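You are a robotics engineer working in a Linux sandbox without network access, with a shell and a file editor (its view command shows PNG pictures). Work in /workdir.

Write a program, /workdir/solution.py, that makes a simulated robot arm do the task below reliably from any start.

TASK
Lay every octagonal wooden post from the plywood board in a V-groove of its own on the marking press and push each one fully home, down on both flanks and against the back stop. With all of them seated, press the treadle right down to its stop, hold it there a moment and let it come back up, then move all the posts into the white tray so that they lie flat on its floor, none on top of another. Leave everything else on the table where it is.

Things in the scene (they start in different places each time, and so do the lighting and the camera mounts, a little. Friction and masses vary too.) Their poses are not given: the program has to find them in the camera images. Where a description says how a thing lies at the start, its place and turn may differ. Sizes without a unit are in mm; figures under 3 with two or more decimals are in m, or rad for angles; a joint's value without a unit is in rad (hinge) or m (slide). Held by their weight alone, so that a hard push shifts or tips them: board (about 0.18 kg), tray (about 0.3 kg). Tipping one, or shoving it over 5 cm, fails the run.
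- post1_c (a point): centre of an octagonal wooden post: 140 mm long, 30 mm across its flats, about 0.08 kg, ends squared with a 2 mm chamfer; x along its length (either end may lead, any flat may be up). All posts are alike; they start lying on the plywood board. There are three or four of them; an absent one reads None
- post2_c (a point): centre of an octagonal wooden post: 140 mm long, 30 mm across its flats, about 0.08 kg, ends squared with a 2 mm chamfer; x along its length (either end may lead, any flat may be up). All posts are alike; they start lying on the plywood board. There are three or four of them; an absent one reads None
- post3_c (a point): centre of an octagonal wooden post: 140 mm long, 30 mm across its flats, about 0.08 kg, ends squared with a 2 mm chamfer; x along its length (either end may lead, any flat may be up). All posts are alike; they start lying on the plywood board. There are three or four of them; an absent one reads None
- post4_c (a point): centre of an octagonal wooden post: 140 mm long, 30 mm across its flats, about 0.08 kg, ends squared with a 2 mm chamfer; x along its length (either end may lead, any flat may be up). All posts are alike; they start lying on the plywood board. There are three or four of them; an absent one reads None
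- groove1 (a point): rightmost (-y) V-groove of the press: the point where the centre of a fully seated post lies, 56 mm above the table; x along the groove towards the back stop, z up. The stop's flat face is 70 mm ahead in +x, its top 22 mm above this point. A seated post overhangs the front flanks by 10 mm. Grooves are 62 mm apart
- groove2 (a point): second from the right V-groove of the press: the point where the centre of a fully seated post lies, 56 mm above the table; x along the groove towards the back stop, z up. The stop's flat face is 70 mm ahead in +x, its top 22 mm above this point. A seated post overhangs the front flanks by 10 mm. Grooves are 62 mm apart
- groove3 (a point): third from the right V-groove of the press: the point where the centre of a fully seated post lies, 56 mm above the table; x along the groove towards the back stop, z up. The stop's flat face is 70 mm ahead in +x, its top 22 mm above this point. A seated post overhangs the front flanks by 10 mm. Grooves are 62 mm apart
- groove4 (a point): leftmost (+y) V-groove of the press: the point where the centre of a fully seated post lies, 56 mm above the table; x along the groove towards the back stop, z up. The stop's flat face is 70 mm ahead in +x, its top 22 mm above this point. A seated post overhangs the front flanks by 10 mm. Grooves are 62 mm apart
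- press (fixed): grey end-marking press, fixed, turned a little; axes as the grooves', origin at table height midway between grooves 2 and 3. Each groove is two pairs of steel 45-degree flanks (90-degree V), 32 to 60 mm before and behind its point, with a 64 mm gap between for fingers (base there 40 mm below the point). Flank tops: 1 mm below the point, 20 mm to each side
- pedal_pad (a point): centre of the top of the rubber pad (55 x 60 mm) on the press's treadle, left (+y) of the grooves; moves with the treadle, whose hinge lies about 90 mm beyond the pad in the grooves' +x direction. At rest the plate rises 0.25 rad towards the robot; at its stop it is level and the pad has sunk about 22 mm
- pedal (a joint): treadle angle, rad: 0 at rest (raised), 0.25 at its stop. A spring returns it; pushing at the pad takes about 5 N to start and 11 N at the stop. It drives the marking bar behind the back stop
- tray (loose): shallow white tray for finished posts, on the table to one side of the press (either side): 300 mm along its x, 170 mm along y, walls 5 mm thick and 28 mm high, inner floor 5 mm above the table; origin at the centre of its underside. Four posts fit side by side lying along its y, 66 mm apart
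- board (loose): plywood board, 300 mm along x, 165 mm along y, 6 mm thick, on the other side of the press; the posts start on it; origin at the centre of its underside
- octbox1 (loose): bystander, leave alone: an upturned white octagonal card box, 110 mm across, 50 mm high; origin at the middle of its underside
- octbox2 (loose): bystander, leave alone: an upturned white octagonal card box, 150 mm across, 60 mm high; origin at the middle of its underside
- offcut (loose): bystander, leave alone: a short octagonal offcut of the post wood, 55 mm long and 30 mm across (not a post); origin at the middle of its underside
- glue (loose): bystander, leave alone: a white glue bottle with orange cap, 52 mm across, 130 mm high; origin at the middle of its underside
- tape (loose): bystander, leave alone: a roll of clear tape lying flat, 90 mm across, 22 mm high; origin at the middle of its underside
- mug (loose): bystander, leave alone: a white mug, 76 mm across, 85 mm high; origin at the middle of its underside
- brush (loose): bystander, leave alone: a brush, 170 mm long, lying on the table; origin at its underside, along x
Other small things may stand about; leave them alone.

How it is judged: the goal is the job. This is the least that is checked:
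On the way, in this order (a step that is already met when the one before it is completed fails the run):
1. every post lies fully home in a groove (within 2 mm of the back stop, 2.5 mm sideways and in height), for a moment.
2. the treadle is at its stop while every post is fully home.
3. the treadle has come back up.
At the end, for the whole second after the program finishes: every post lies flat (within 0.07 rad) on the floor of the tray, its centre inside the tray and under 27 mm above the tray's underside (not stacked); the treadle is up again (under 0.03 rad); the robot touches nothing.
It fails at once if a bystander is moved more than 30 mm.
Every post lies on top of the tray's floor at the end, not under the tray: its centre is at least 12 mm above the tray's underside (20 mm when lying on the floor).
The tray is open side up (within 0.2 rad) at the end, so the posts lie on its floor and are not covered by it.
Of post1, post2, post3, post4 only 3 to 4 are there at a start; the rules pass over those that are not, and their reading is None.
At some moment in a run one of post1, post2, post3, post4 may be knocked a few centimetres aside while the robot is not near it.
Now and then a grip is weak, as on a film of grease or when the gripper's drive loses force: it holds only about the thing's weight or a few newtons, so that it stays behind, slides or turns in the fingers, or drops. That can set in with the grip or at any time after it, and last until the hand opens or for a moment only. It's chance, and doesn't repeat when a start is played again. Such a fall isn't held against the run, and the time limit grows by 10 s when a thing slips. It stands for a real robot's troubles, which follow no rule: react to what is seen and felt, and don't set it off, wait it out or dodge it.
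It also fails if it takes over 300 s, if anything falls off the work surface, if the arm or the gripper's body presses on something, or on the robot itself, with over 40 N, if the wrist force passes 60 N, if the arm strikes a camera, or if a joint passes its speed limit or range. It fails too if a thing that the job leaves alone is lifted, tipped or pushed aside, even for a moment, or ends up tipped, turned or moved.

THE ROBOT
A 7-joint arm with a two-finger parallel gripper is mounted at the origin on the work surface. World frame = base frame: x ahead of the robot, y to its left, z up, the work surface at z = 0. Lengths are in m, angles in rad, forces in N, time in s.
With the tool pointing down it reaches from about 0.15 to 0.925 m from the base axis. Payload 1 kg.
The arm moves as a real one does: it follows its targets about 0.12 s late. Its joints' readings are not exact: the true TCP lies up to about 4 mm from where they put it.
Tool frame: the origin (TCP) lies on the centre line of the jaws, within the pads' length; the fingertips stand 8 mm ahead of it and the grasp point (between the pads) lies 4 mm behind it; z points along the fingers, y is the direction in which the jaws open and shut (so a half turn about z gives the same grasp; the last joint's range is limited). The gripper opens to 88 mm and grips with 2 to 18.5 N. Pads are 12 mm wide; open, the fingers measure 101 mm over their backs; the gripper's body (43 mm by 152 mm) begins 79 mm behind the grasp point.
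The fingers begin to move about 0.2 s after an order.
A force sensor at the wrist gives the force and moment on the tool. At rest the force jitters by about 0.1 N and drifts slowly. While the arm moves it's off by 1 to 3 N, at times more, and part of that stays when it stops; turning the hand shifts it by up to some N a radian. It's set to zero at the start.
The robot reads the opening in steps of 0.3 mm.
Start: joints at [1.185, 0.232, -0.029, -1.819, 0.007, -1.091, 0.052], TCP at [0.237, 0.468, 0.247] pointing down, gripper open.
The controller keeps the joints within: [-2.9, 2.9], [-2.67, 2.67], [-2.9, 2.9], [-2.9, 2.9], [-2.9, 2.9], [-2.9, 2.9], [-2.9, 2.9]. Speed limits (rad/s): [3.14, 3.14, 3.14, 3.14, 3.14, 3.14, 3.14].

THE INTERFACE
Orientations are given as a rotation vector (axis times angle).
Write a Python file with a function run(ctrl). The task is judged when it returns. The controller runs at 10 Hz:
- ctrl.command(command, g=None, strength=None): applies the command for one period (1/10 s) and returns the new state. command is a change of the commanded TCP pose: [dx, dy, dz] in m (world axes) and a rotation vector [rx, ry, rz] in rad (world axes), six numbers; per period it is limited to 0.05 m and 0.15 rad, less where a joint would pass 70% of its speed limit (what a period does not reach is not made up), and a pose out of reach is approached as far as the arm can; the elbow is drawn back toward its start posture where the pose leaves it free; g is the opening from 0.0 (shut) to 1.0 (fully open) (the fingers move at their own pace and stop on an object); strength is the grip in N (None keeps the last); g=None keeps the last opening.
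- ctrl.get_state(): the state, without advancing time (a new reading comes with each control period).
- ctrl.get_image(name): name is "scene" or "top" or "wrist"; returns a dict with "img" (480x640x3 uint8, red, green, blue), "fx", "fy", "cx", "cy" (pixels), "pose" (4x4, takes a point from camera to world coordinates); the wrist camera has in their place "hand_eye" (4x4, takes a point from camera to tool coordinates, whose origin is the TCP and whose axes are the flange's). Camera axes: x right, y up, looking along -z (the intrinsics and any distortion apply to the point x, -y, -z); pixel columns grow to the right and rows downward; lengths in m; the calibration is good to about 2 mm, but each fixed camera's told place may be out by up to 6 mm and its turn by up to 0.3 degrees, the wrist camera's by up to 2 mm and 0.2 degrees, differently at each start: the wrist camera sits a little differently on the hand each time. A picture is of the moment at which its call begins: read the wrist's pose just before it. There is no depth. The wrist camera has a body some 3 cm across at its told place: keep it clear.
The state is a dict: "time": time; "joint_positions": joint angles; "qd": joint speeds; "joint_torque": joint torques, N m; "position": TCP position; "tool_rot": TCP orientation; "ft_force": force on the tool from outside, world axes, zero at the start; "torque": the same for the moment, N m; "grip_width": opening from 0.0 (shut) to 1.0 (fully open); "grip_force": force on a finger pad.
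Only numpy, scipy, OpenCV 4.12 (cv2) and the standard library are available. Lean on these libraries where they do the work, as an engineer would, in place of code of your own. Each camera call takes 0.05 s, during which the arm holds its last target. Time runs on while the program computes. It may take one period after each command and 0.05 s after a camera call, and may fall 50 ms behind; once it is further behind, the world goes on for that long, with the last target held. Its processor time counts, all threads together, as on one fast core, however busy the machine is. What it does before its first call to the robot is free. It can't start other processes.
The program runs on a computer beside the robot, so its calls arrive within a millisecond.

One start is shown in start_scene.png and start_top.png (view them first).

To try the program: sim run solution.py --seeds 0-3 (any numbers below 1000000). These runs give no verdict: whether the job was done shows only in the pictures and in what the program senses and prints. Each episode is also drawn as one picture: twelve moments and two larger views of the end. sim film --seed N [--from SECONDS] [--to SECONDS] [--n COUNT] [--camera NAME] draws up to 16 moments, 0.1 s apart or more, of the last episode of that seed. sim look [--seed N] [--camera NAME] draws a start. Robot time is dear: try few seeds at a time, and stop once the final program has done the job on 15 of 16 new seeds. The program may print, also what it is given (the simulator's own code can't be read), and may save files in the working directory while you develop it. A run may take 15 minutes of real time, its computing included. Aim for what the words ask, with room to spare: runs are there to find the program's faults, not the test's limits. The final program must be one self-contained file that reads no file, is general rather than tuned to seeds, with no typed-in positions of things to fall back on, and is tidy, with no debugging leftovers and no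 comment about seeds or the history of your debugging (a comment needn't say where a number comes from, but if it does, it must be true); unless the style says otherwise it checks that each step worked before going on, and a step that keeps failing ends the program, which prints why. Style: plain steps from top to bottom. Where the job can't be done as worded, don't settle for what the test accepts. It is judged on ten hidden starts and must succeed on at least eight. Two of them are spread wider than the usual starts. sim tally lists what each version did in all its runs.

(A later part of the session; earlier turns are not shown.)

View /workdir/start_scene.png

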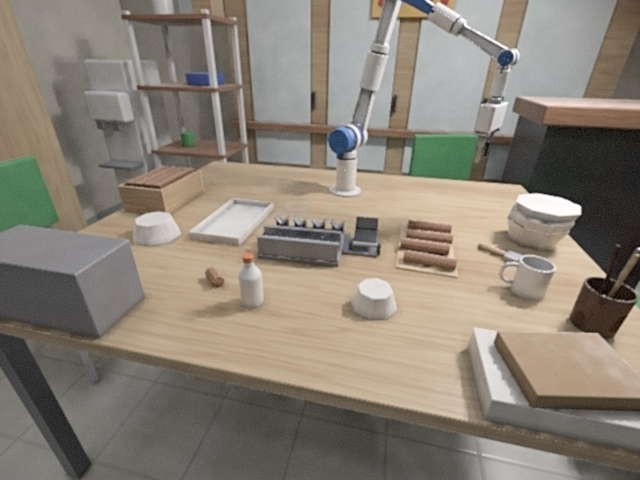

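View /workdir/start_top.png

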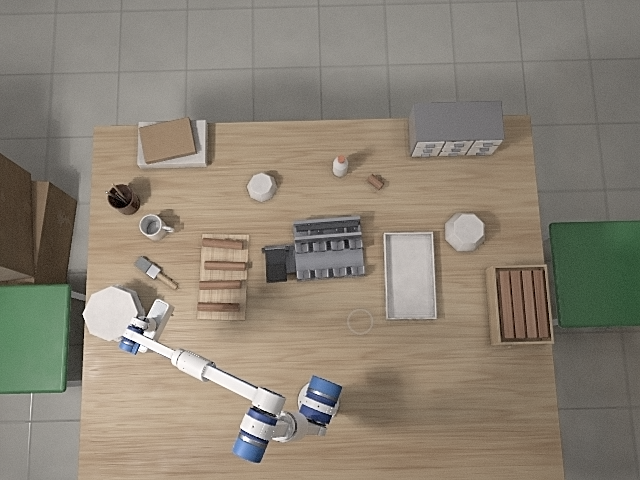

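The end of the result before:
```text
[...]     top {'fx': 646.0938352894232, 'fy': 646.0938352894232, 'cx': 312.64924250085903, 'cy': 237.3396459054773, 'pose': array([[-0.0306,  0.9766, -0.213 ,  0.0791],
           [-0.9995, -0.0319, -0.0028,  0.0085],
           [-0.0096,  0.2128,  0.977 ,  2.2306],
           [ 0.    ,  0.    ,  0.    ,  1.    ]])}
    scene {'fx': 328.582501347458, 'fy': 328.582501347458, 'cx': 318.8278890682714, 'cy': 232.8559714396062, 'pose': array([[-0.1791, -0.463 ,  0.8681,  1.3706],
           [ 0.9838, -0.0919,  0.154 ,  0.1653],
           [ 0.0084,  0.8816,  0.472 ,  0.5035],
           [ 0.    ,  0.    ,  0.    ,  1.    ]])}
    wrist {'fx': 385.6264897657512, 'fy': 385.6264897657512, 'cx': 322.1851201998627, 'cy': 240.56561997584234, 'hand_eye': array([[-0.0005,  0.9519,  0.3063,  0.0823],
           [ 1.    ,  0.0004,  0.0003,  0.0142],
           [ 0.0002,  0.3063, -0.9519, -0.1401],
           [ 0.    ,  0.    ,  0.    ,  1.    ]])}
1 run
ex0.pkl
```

```bash
cd /workdir; cat > ex1.py <<'E'
import numpy as np, cv2, pickle, os, glob
from scipy.spatial.transform import Rotation as Rot
np.set_printoptions(precision=4,suppress=True,linewidth=150)
def down(yaw,tilt=0): return Rot.from_euler('z',yaw)*Rot.from_euler('y',tilt)*Rot.from_euler('x',np.pi)
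def run(ctrl):
    out=[]
    def snap(n):
        s=ctrl.get_state(); d=ctrl.get_image(n); d['s']=s; d['name']=n; out.append(d)
    def move(p,R,v=0.3):
        s=ctrl.get_state(); p0=s['position']; R0=Rot.from_rotvec(s['tool_rot'])
        dp=np.array(p)-p0; dr=(R*R0.inv()).as_rotvec()
        n=int(np.ceil(max(np.linalg.norm(dp)/v,np.linalg.norm(dr)/0.9,0.3)*10*1.5))
        u=np.diff((1-np.cos(np.linspace(0,np.pi,n+1)))/2)
        for k in u: ctrl.command(np.r_[dp*k,dr*k])
        e=[]
        for i in range(6):
            s=ctrl.command(np.zeros(6)); e.append(np.linalg.norm(s['position']-p)*1e3)
        print(round(s['time'],1),np.round(e,2),s['position']-p,(Rot.from_rotvec(s['tool_rot'])*R.inv()).as_rotvec(),s['joint_positions'],s['ft_force'])
    snap('top');snap('scene');snap('wrist')
    for p,yaw in [((.42,.3,.22),0),((.45,.3,.2),np.pi/2),((.42,0,.25),0),((.48,0,.17),0),((.48,.1,.17),np.pi/2),((.48,-.05,.17),-np.pi/2),((.45,-.3,.2),-np.pi/2),((.42,-.3,.22),0)]:
        move(p,down(yaw)); snap('wrist'); snap('top'); snap('scene')
    pickle.dump(out,open('d/ex1_%d.pkl'%len(glob.glob('d/ex1_*')),'wb'))
E
sim run ex1.py --seeds 1;sim run ex1.py --seeds 7; python3 -c "
import cv2,numpy as np,pickle
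for k in (0,1):
  o=pickle.load(open(f'd/ex1_{k}.pkl','rb'))
  a=[d['img'][...,::-1] for d in o if d['name']=='wrist']
  cv2.imwrite(f'm{k}.png',np.vstack([np.hstack(a[i:i+3]) for i in (0,3,6)]))"
```

View /workdir/m0.png

View /workdir/m1.png

```text
seed 1: ran (27.35 s)
  peaks (forces smoothed over 0.04 s; joint_speed as a share of its limit): {'wrist_N': 0.51, 'joint_speed': 0.28}
  printed:
    2.6 [0.97 0.6  0.83 0.95 0.6  0.36] [0.0003 0.0002 0.    ] [-0.0001 -0.0002  0.    ] [ 0.859   0.2732 -0.2132 -1.8447  0.0663 -1.0304  0.6193] [-0.9753  0.2081  0.0151]
    6.1 [0.52 0.26 0.28 0.26 0.18 0.14] [-0.0001 -0.0001 -0.0001] [-0.     -0.0002  0.0001] [ 0.6055  0.2944  0.0488 -1.8497 -0.017  -0.9978 -0.9095] [0.0612 0.4073 0.2443]
    9.6 [0.5  0.37 0.18 0.09 0.06 0.05] [ 0.     -0.0001  0.    ] [ 0.0001  0.     -0.0002] [ 0.3138  0.0668 -0.2475 -2.0104  0.0188 -1.0665  0.058 ] [-0.7545  0.0885 -0.0662]
    10.9 [3.25 1.13 0.51 0.3  0.39 0.85] [0.0008 0.0001 0.0004] [ 0.     -0.0011  0.0002] [ 0.2102  0.263  -0.1692 -1.986   0.0561 -0.8959  0.0115] [-0.7214  0.0622  0.2187]
    14.3 [0.98 0.89 0.84 0.82 0.8  0.79] [-0.0007 -0.     -0.0004] [-0.0011 -0.0002  0.    ] [ 0.2075  0.2428  0.0724 -2.0018 -0.0237 -0.8978 -1.2782] [ 0.3706  0.3538 -0.0539]
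    20.4 [0.24 0.15 0.1  0.07 0.05 0.04] [ 0. -0.  0.] [-0.     -0.     -0.0001] [ 0.1818  0.2847 -0.2598 -1.9682  0.0922 -0.8998  1.4456] [-1.3883  0.9247 -0.098 ]
    22.4 [1.31 0.59 0.71 0.85 0.83 0.45] [0.0004 0.     0.    ] [-0.      0.0003  0.0007] [-0.363   0.3369 -0.2072 -1.8097  0.0805 -1.0033  0.9679] [-1.1937  1.1074 -0.0337]
    25.9 [0.23 0.29 0.63 0.83 0.87 0.56] [-0.0005  0.0002  0.0002] [-0.0002 -0.0005 -0.0002] [-0.5926  0.2316  0.0379 -1.8829 -0.01   -1.0268 -0.5503] [-0.6958  0.125   0.0483]
seed 1 drawn, picture: /workdir/pics/film_2_1.png
1 run
seed 7: ran (27.25 s)
  peaks (forces smoothed over 0.04 s; joint_speed as a share of its limit): {'wrist_N': 0.67, 'joint_speed': 0.28}
  printed:
    2.6 [0.98 0.61 0.83 0.95 0.6  0.35] [0.0003 0.0002 0.    ] [-0.0001 -0.0002  0.    ] [ 0.859   0.2732 -0.2131 -1.8447  0.0663 -1.0304  0.6193] [-0.1511 -0.3742 -0.0272]
    6.1 [0.52 0.27 0.27 0.25 0.19 0.13] [-0.0001 -0.0001 -0.0001] [-0.     -0.0002  0.0001] [ 0.6055  0.2944  0.0488 -1.8496 -0.017  -0.9978 -0.9095] [-0.3991  0.0759  0.137 ]
    9.6 [0.51 0.37 0.18 0.1  0.07 0.06] [ 0.     -0.0001  0.    ] [ 0.0001  0.     -0.0002] [ 0.3138  0.0668 -0.2475 -2.0104  0.0188 -1.0665  0.058 ] [-0.105  -0.3496  0.0319]
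    10.8 [4.44 1.56 0.66 0.27 0.28 0.76] [0.0006 0.0001 0.0004] [ 0.0001 -0.0011  0.0003] [ 0.214   0.2636 -0.1736 -1.9856  0.0577 -0.896   0.01  ] [-0.3936 -0.4838 -0.0975]
    14.2 [1.13 1.04 1.   1.   0.97 0.96] [-0.0008 -0.0001 -0.0005] [-0.0014 -0.0002  0.    ] [ 0.2088  0.2429  0.0711 -2.0021 -0.0237 -0.8975 -1.2781] [-0.0803  0.0831 -0.0503]
    20.3 [0.23 0.15 0.1  0.07 0.05 0.03] [-0. -0.  0.] [-0.      0.     -0.0001] [ 0.182   0.2848 -0.26   -1.9682  0.0923 -0.8998  1.4455] [-0.7409 -0.3967  0.0279]
    22.4 [1.31 0.6  0.71 0.84 0.83 0.44] [0.0004 0.     0.    ] [-0.      0.0003  0.0007] [-0.363   0.3369 -0.2073 -1.8097  0.0805 -1.0034  0.9678] [-0.684  -0.5124  0.0783]
    25.8 [0.22 0.3  0.63 0.84 0.86 0.56] [-0.0005  0.0002  0.0002] [-0.0002 -0.0005 -0.0002] [-0.5926  0.2316  0.0379 -1.8829 -0.01   -1.0268 -0.5503] [-0.0487 -0.3283  0.3546]
seed 7 drawn, picture: /workdir/pics/film_3_7.png
1 run
```

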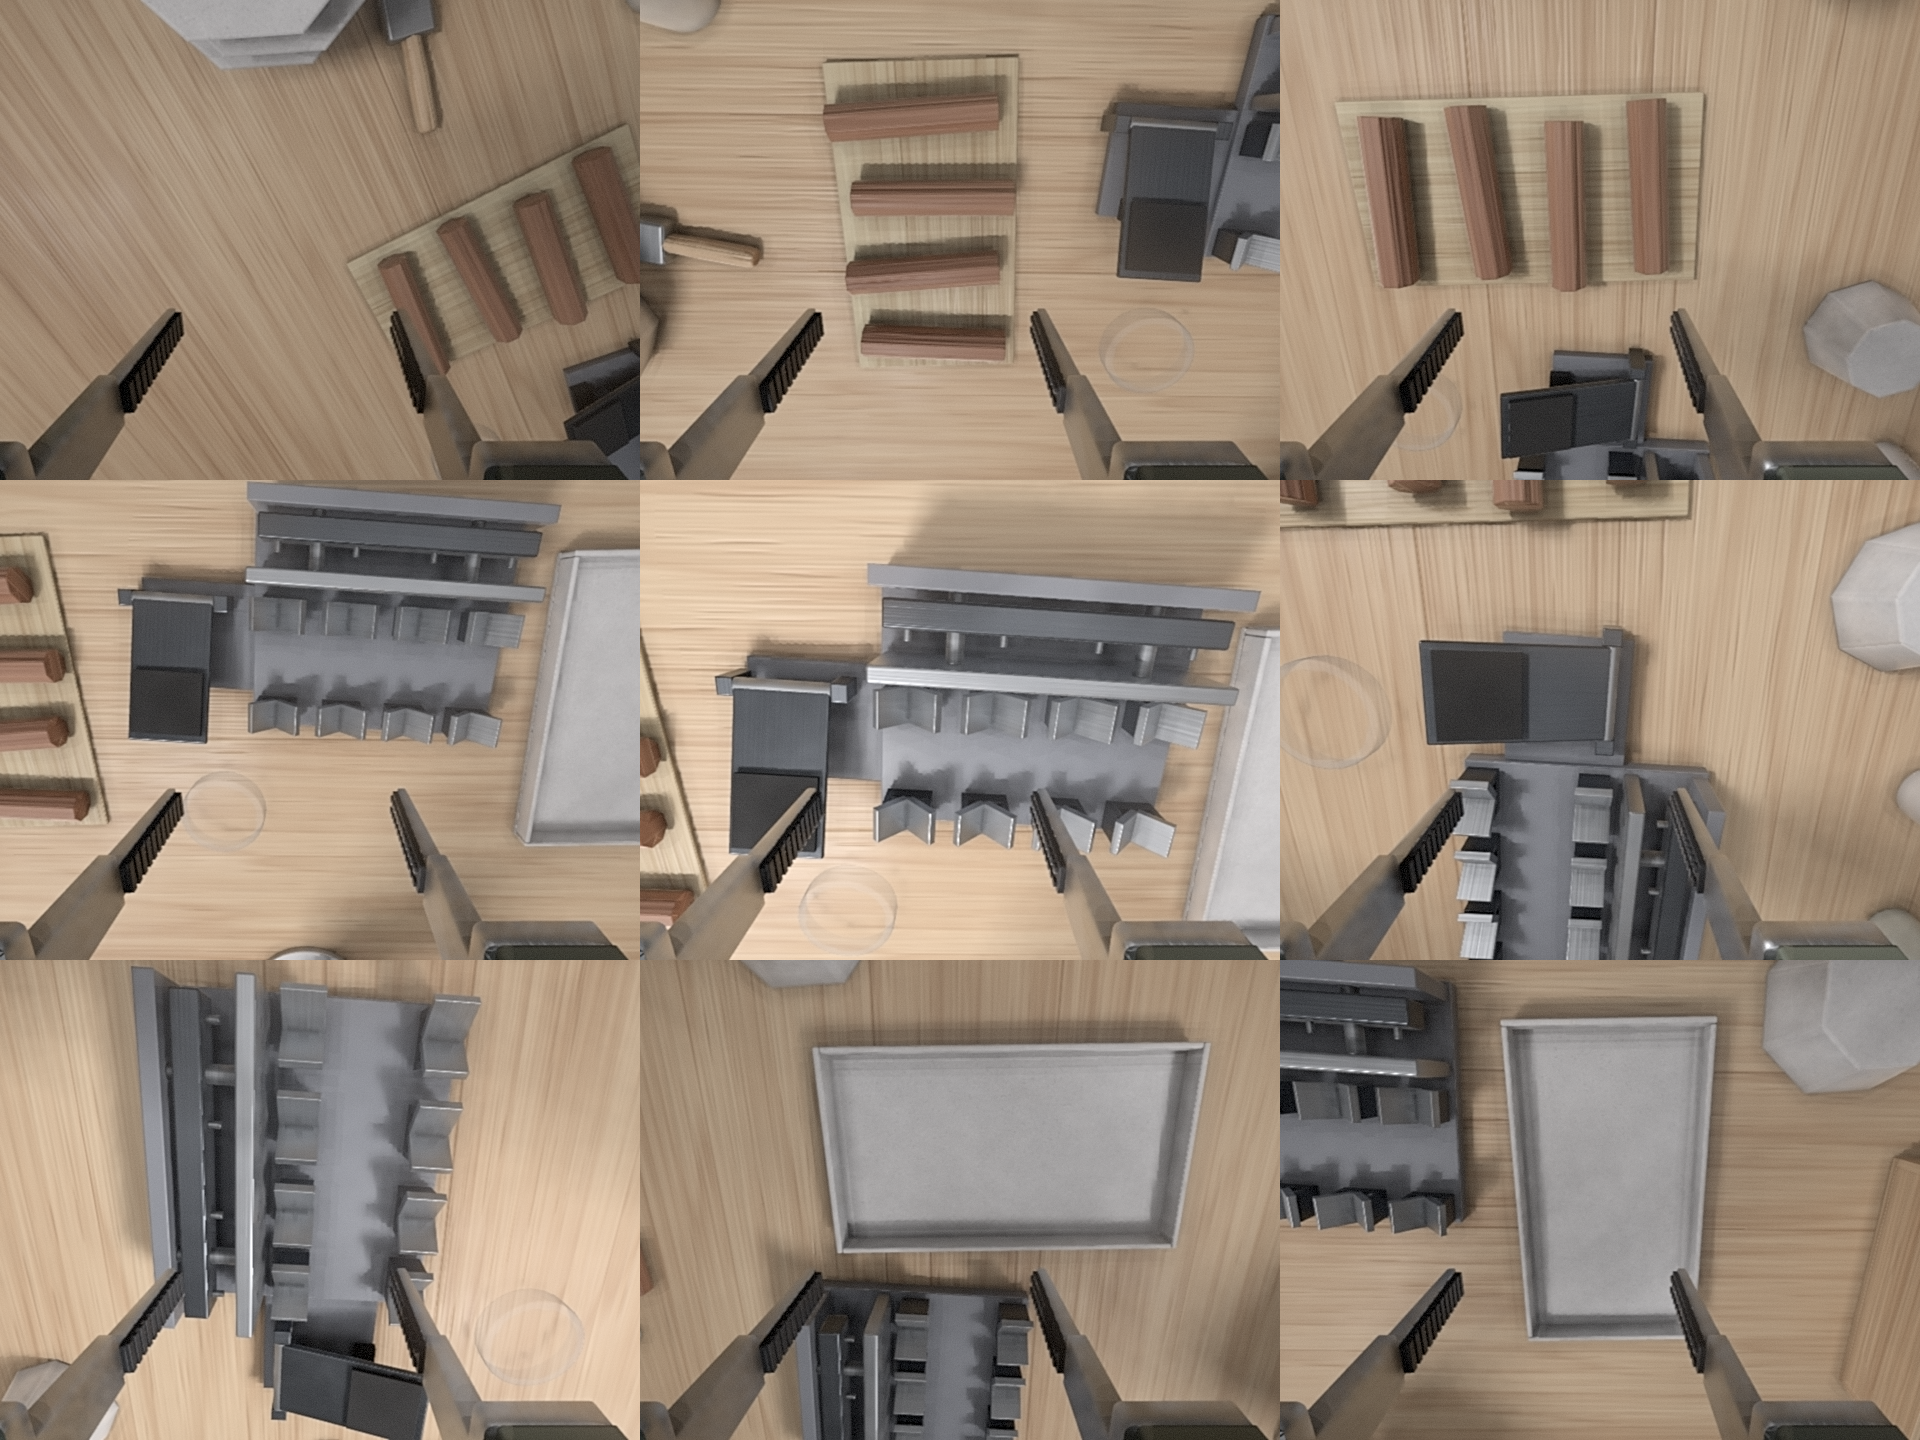

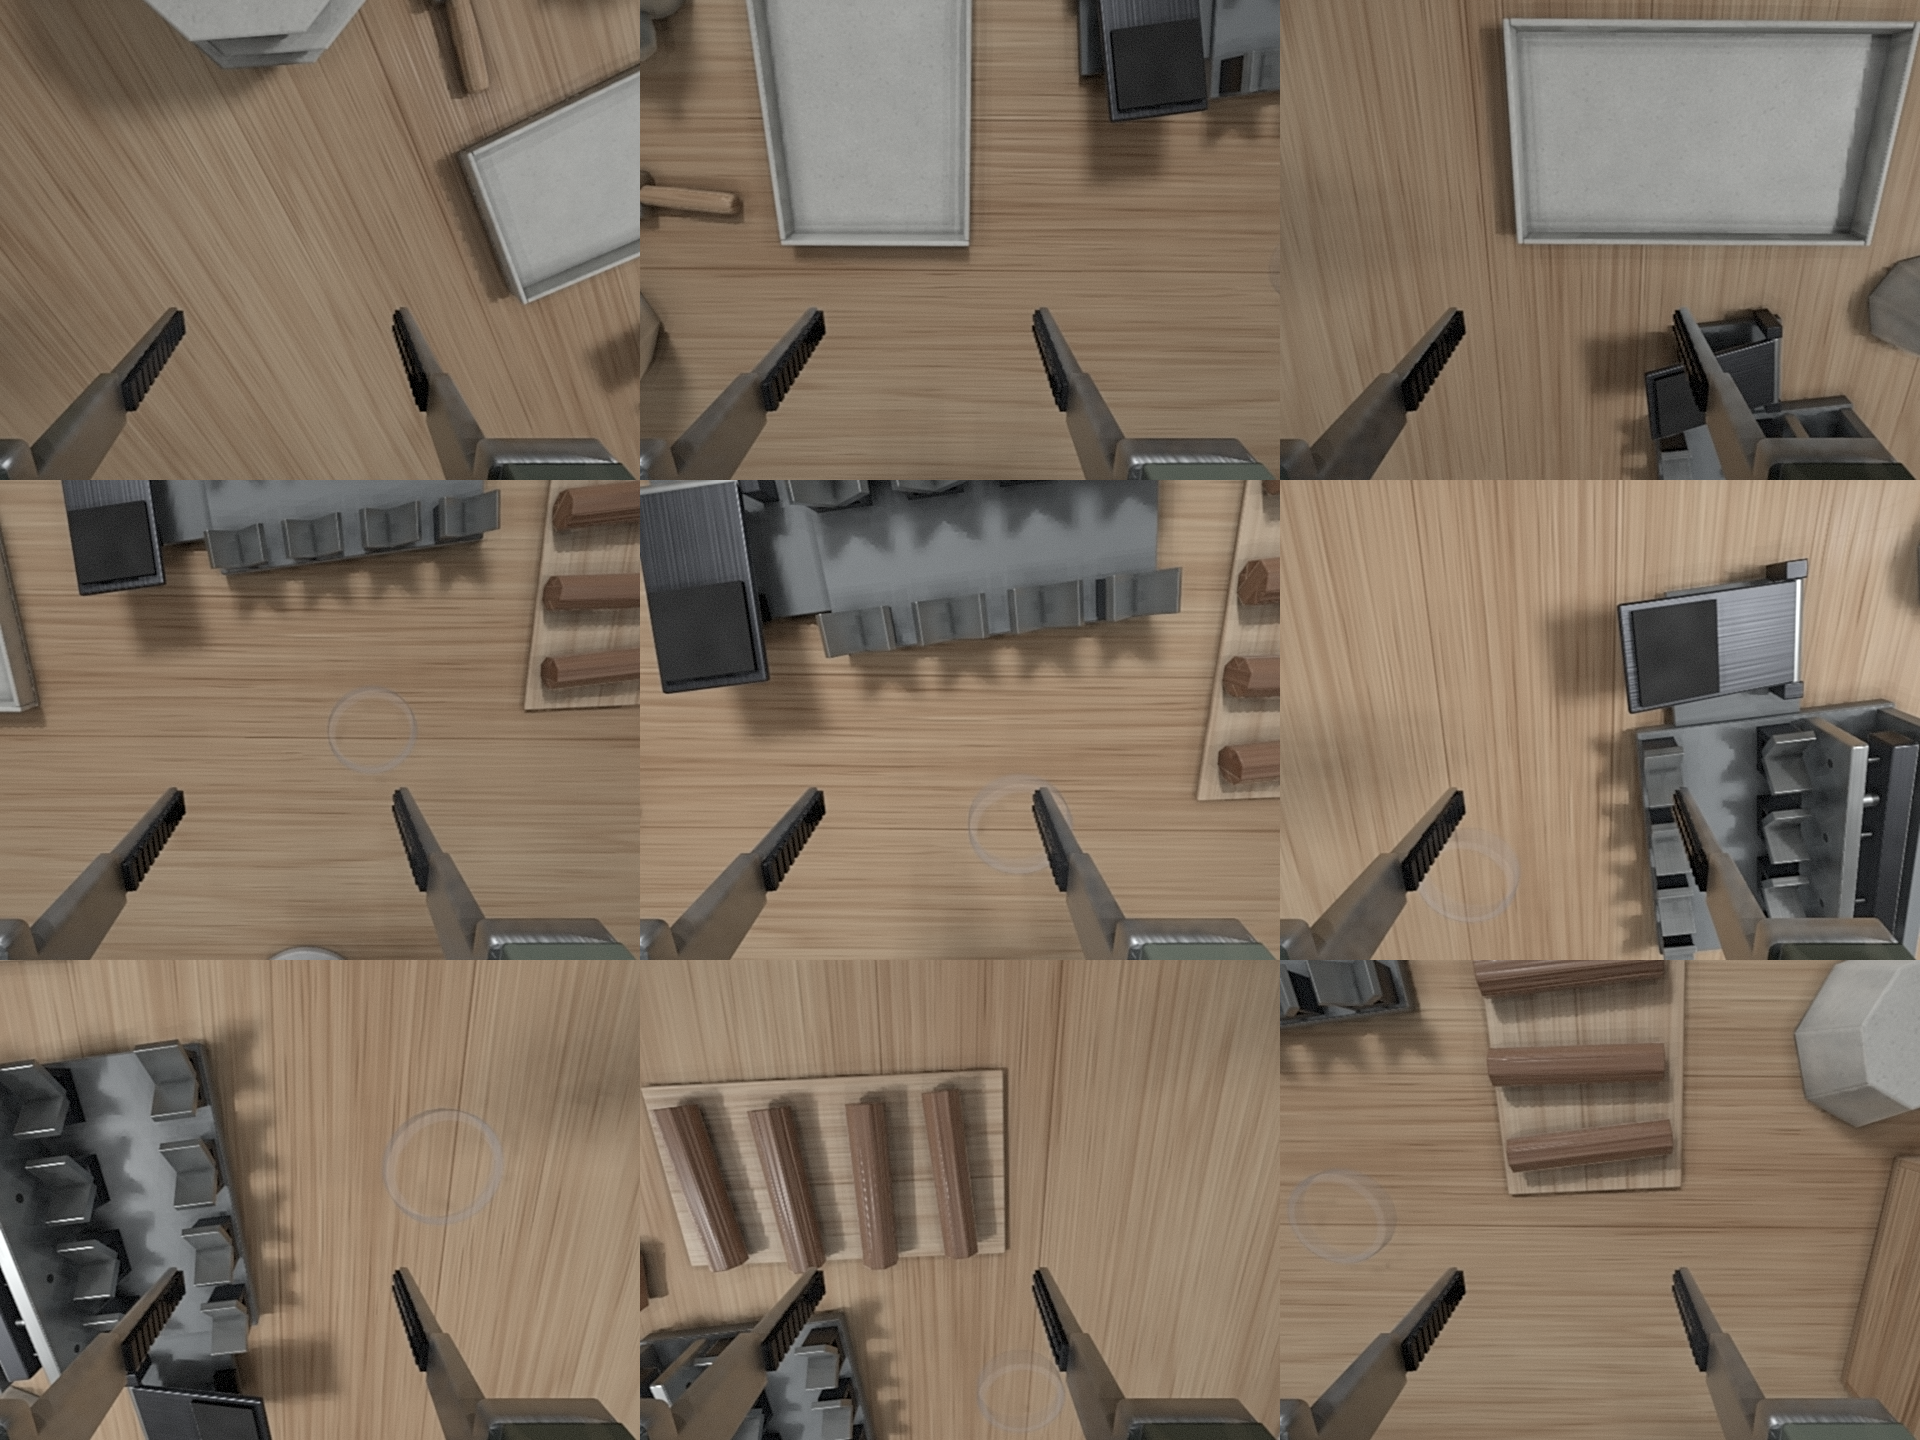

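```bash
cd /workdir; cat > vt.py <<'E'
import numpy as np, cv2, pickle
from scipy.spatial.transform import Rotation as Rot
np.set_printoptions(precision=4,suppress=True,linewidth=150)
def pose(d):
    if 'pose' in d: return d['pose']
    T=np.eye(4); T[:3,:3]=Rot.from_rotvec(d['s']['tool_rot']).as_matrix(); T[:3,3]=d['s']['position']; return T@d['hand_eye']
def proj(d,P):
    T=pose(d); q=(np.asarray(P)-T[:3,3])@T[:3,:3]
    return np.stack([d['cx']+d['fx']*q[...,0]/-q[...,2], d['cy']-d['fy']*q[...,1]/-q[...,2]],-1)
def ray(d,uv):
    T=pose(d); r=T[:3,:3]@np.array([(uv[0]-d['cx'])/d['fx'],-(uv[1]-d['cy'])/d['fy'],-1]); return T[:3,3],r/np.linalg.norm(r)
def back(d,uv,z):
    o,r=ray(d,uv); return o+r*(z-o[2])/r[2]
def tri(obs):
    A=np.zeros((3,3));b=np.zeros(3)
    for d,uv in obs:
        o,r=ray(d,uv); M=np.eye(3)-np.outer(r,r); A+=M; b+=M@o
    p=np.linalg.solve(A,b); return p,[np.round(proj(d,p)-uv,1) for d,uv in obs]
def rect(d,ps,z,xr,yr,res,grid=0.02):
    xs=np.arange(xr[1],xr[0],-res); ys=np.arange(yr[1],yr[0],-res); Y,X=np.meshgrid(ys,xs)
    c,s=np.cos(ps[2]),np.sin(ps[2])
    P=np.stack([ps[0]+c*X-s*Y,ps[1]+s*X+c*Y,X*0+z],-1); uv=proj(d,P).astype(np.float32)
    im=cv2.remap(d['img'],uv[...,0],uv[...,1],cv2.INTER_CUBIC)[...,::-1].copy()
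    if grid:
      for x in np.arange(np.ceil(xr[0]/grid)*grid,xr[1],grid):
        v=int(round((xr[1]-x)/res)); im[max(v,0):v+1,::6]=(0,255,255); cv2.putText(im,'%d'%round(x*1e3),(0,v),0,.4,(0,0,255))
      for y in np.arange(np.ceil(yr[0]/grid)*grid,yr[1],grid):
        u=int(round((yr[1]-y)/res)); im[::6,max(u,0):u+1]=(0,255,255); cv2.putText(im,'%d'%round(y*1e3),(u,10),0,.4,(0,0,255))
    return im
E
python3 -c "
from vt import *
o=pickle.load(open('d/ex1_0.pkl','rb')); w=[d for d in o if d['name']=='wrist']
for i in (3,4,5,6): cv2.imwrite(f'w{i}.png',cv2.resize(w[i]['img'][...,::-1],None,fx=3,fy=3,interpolation=cv2.INTER_CUBIC))
"
```

View /workdir/w4.png

View /workdir/w5.png

View /workdir/w3.png

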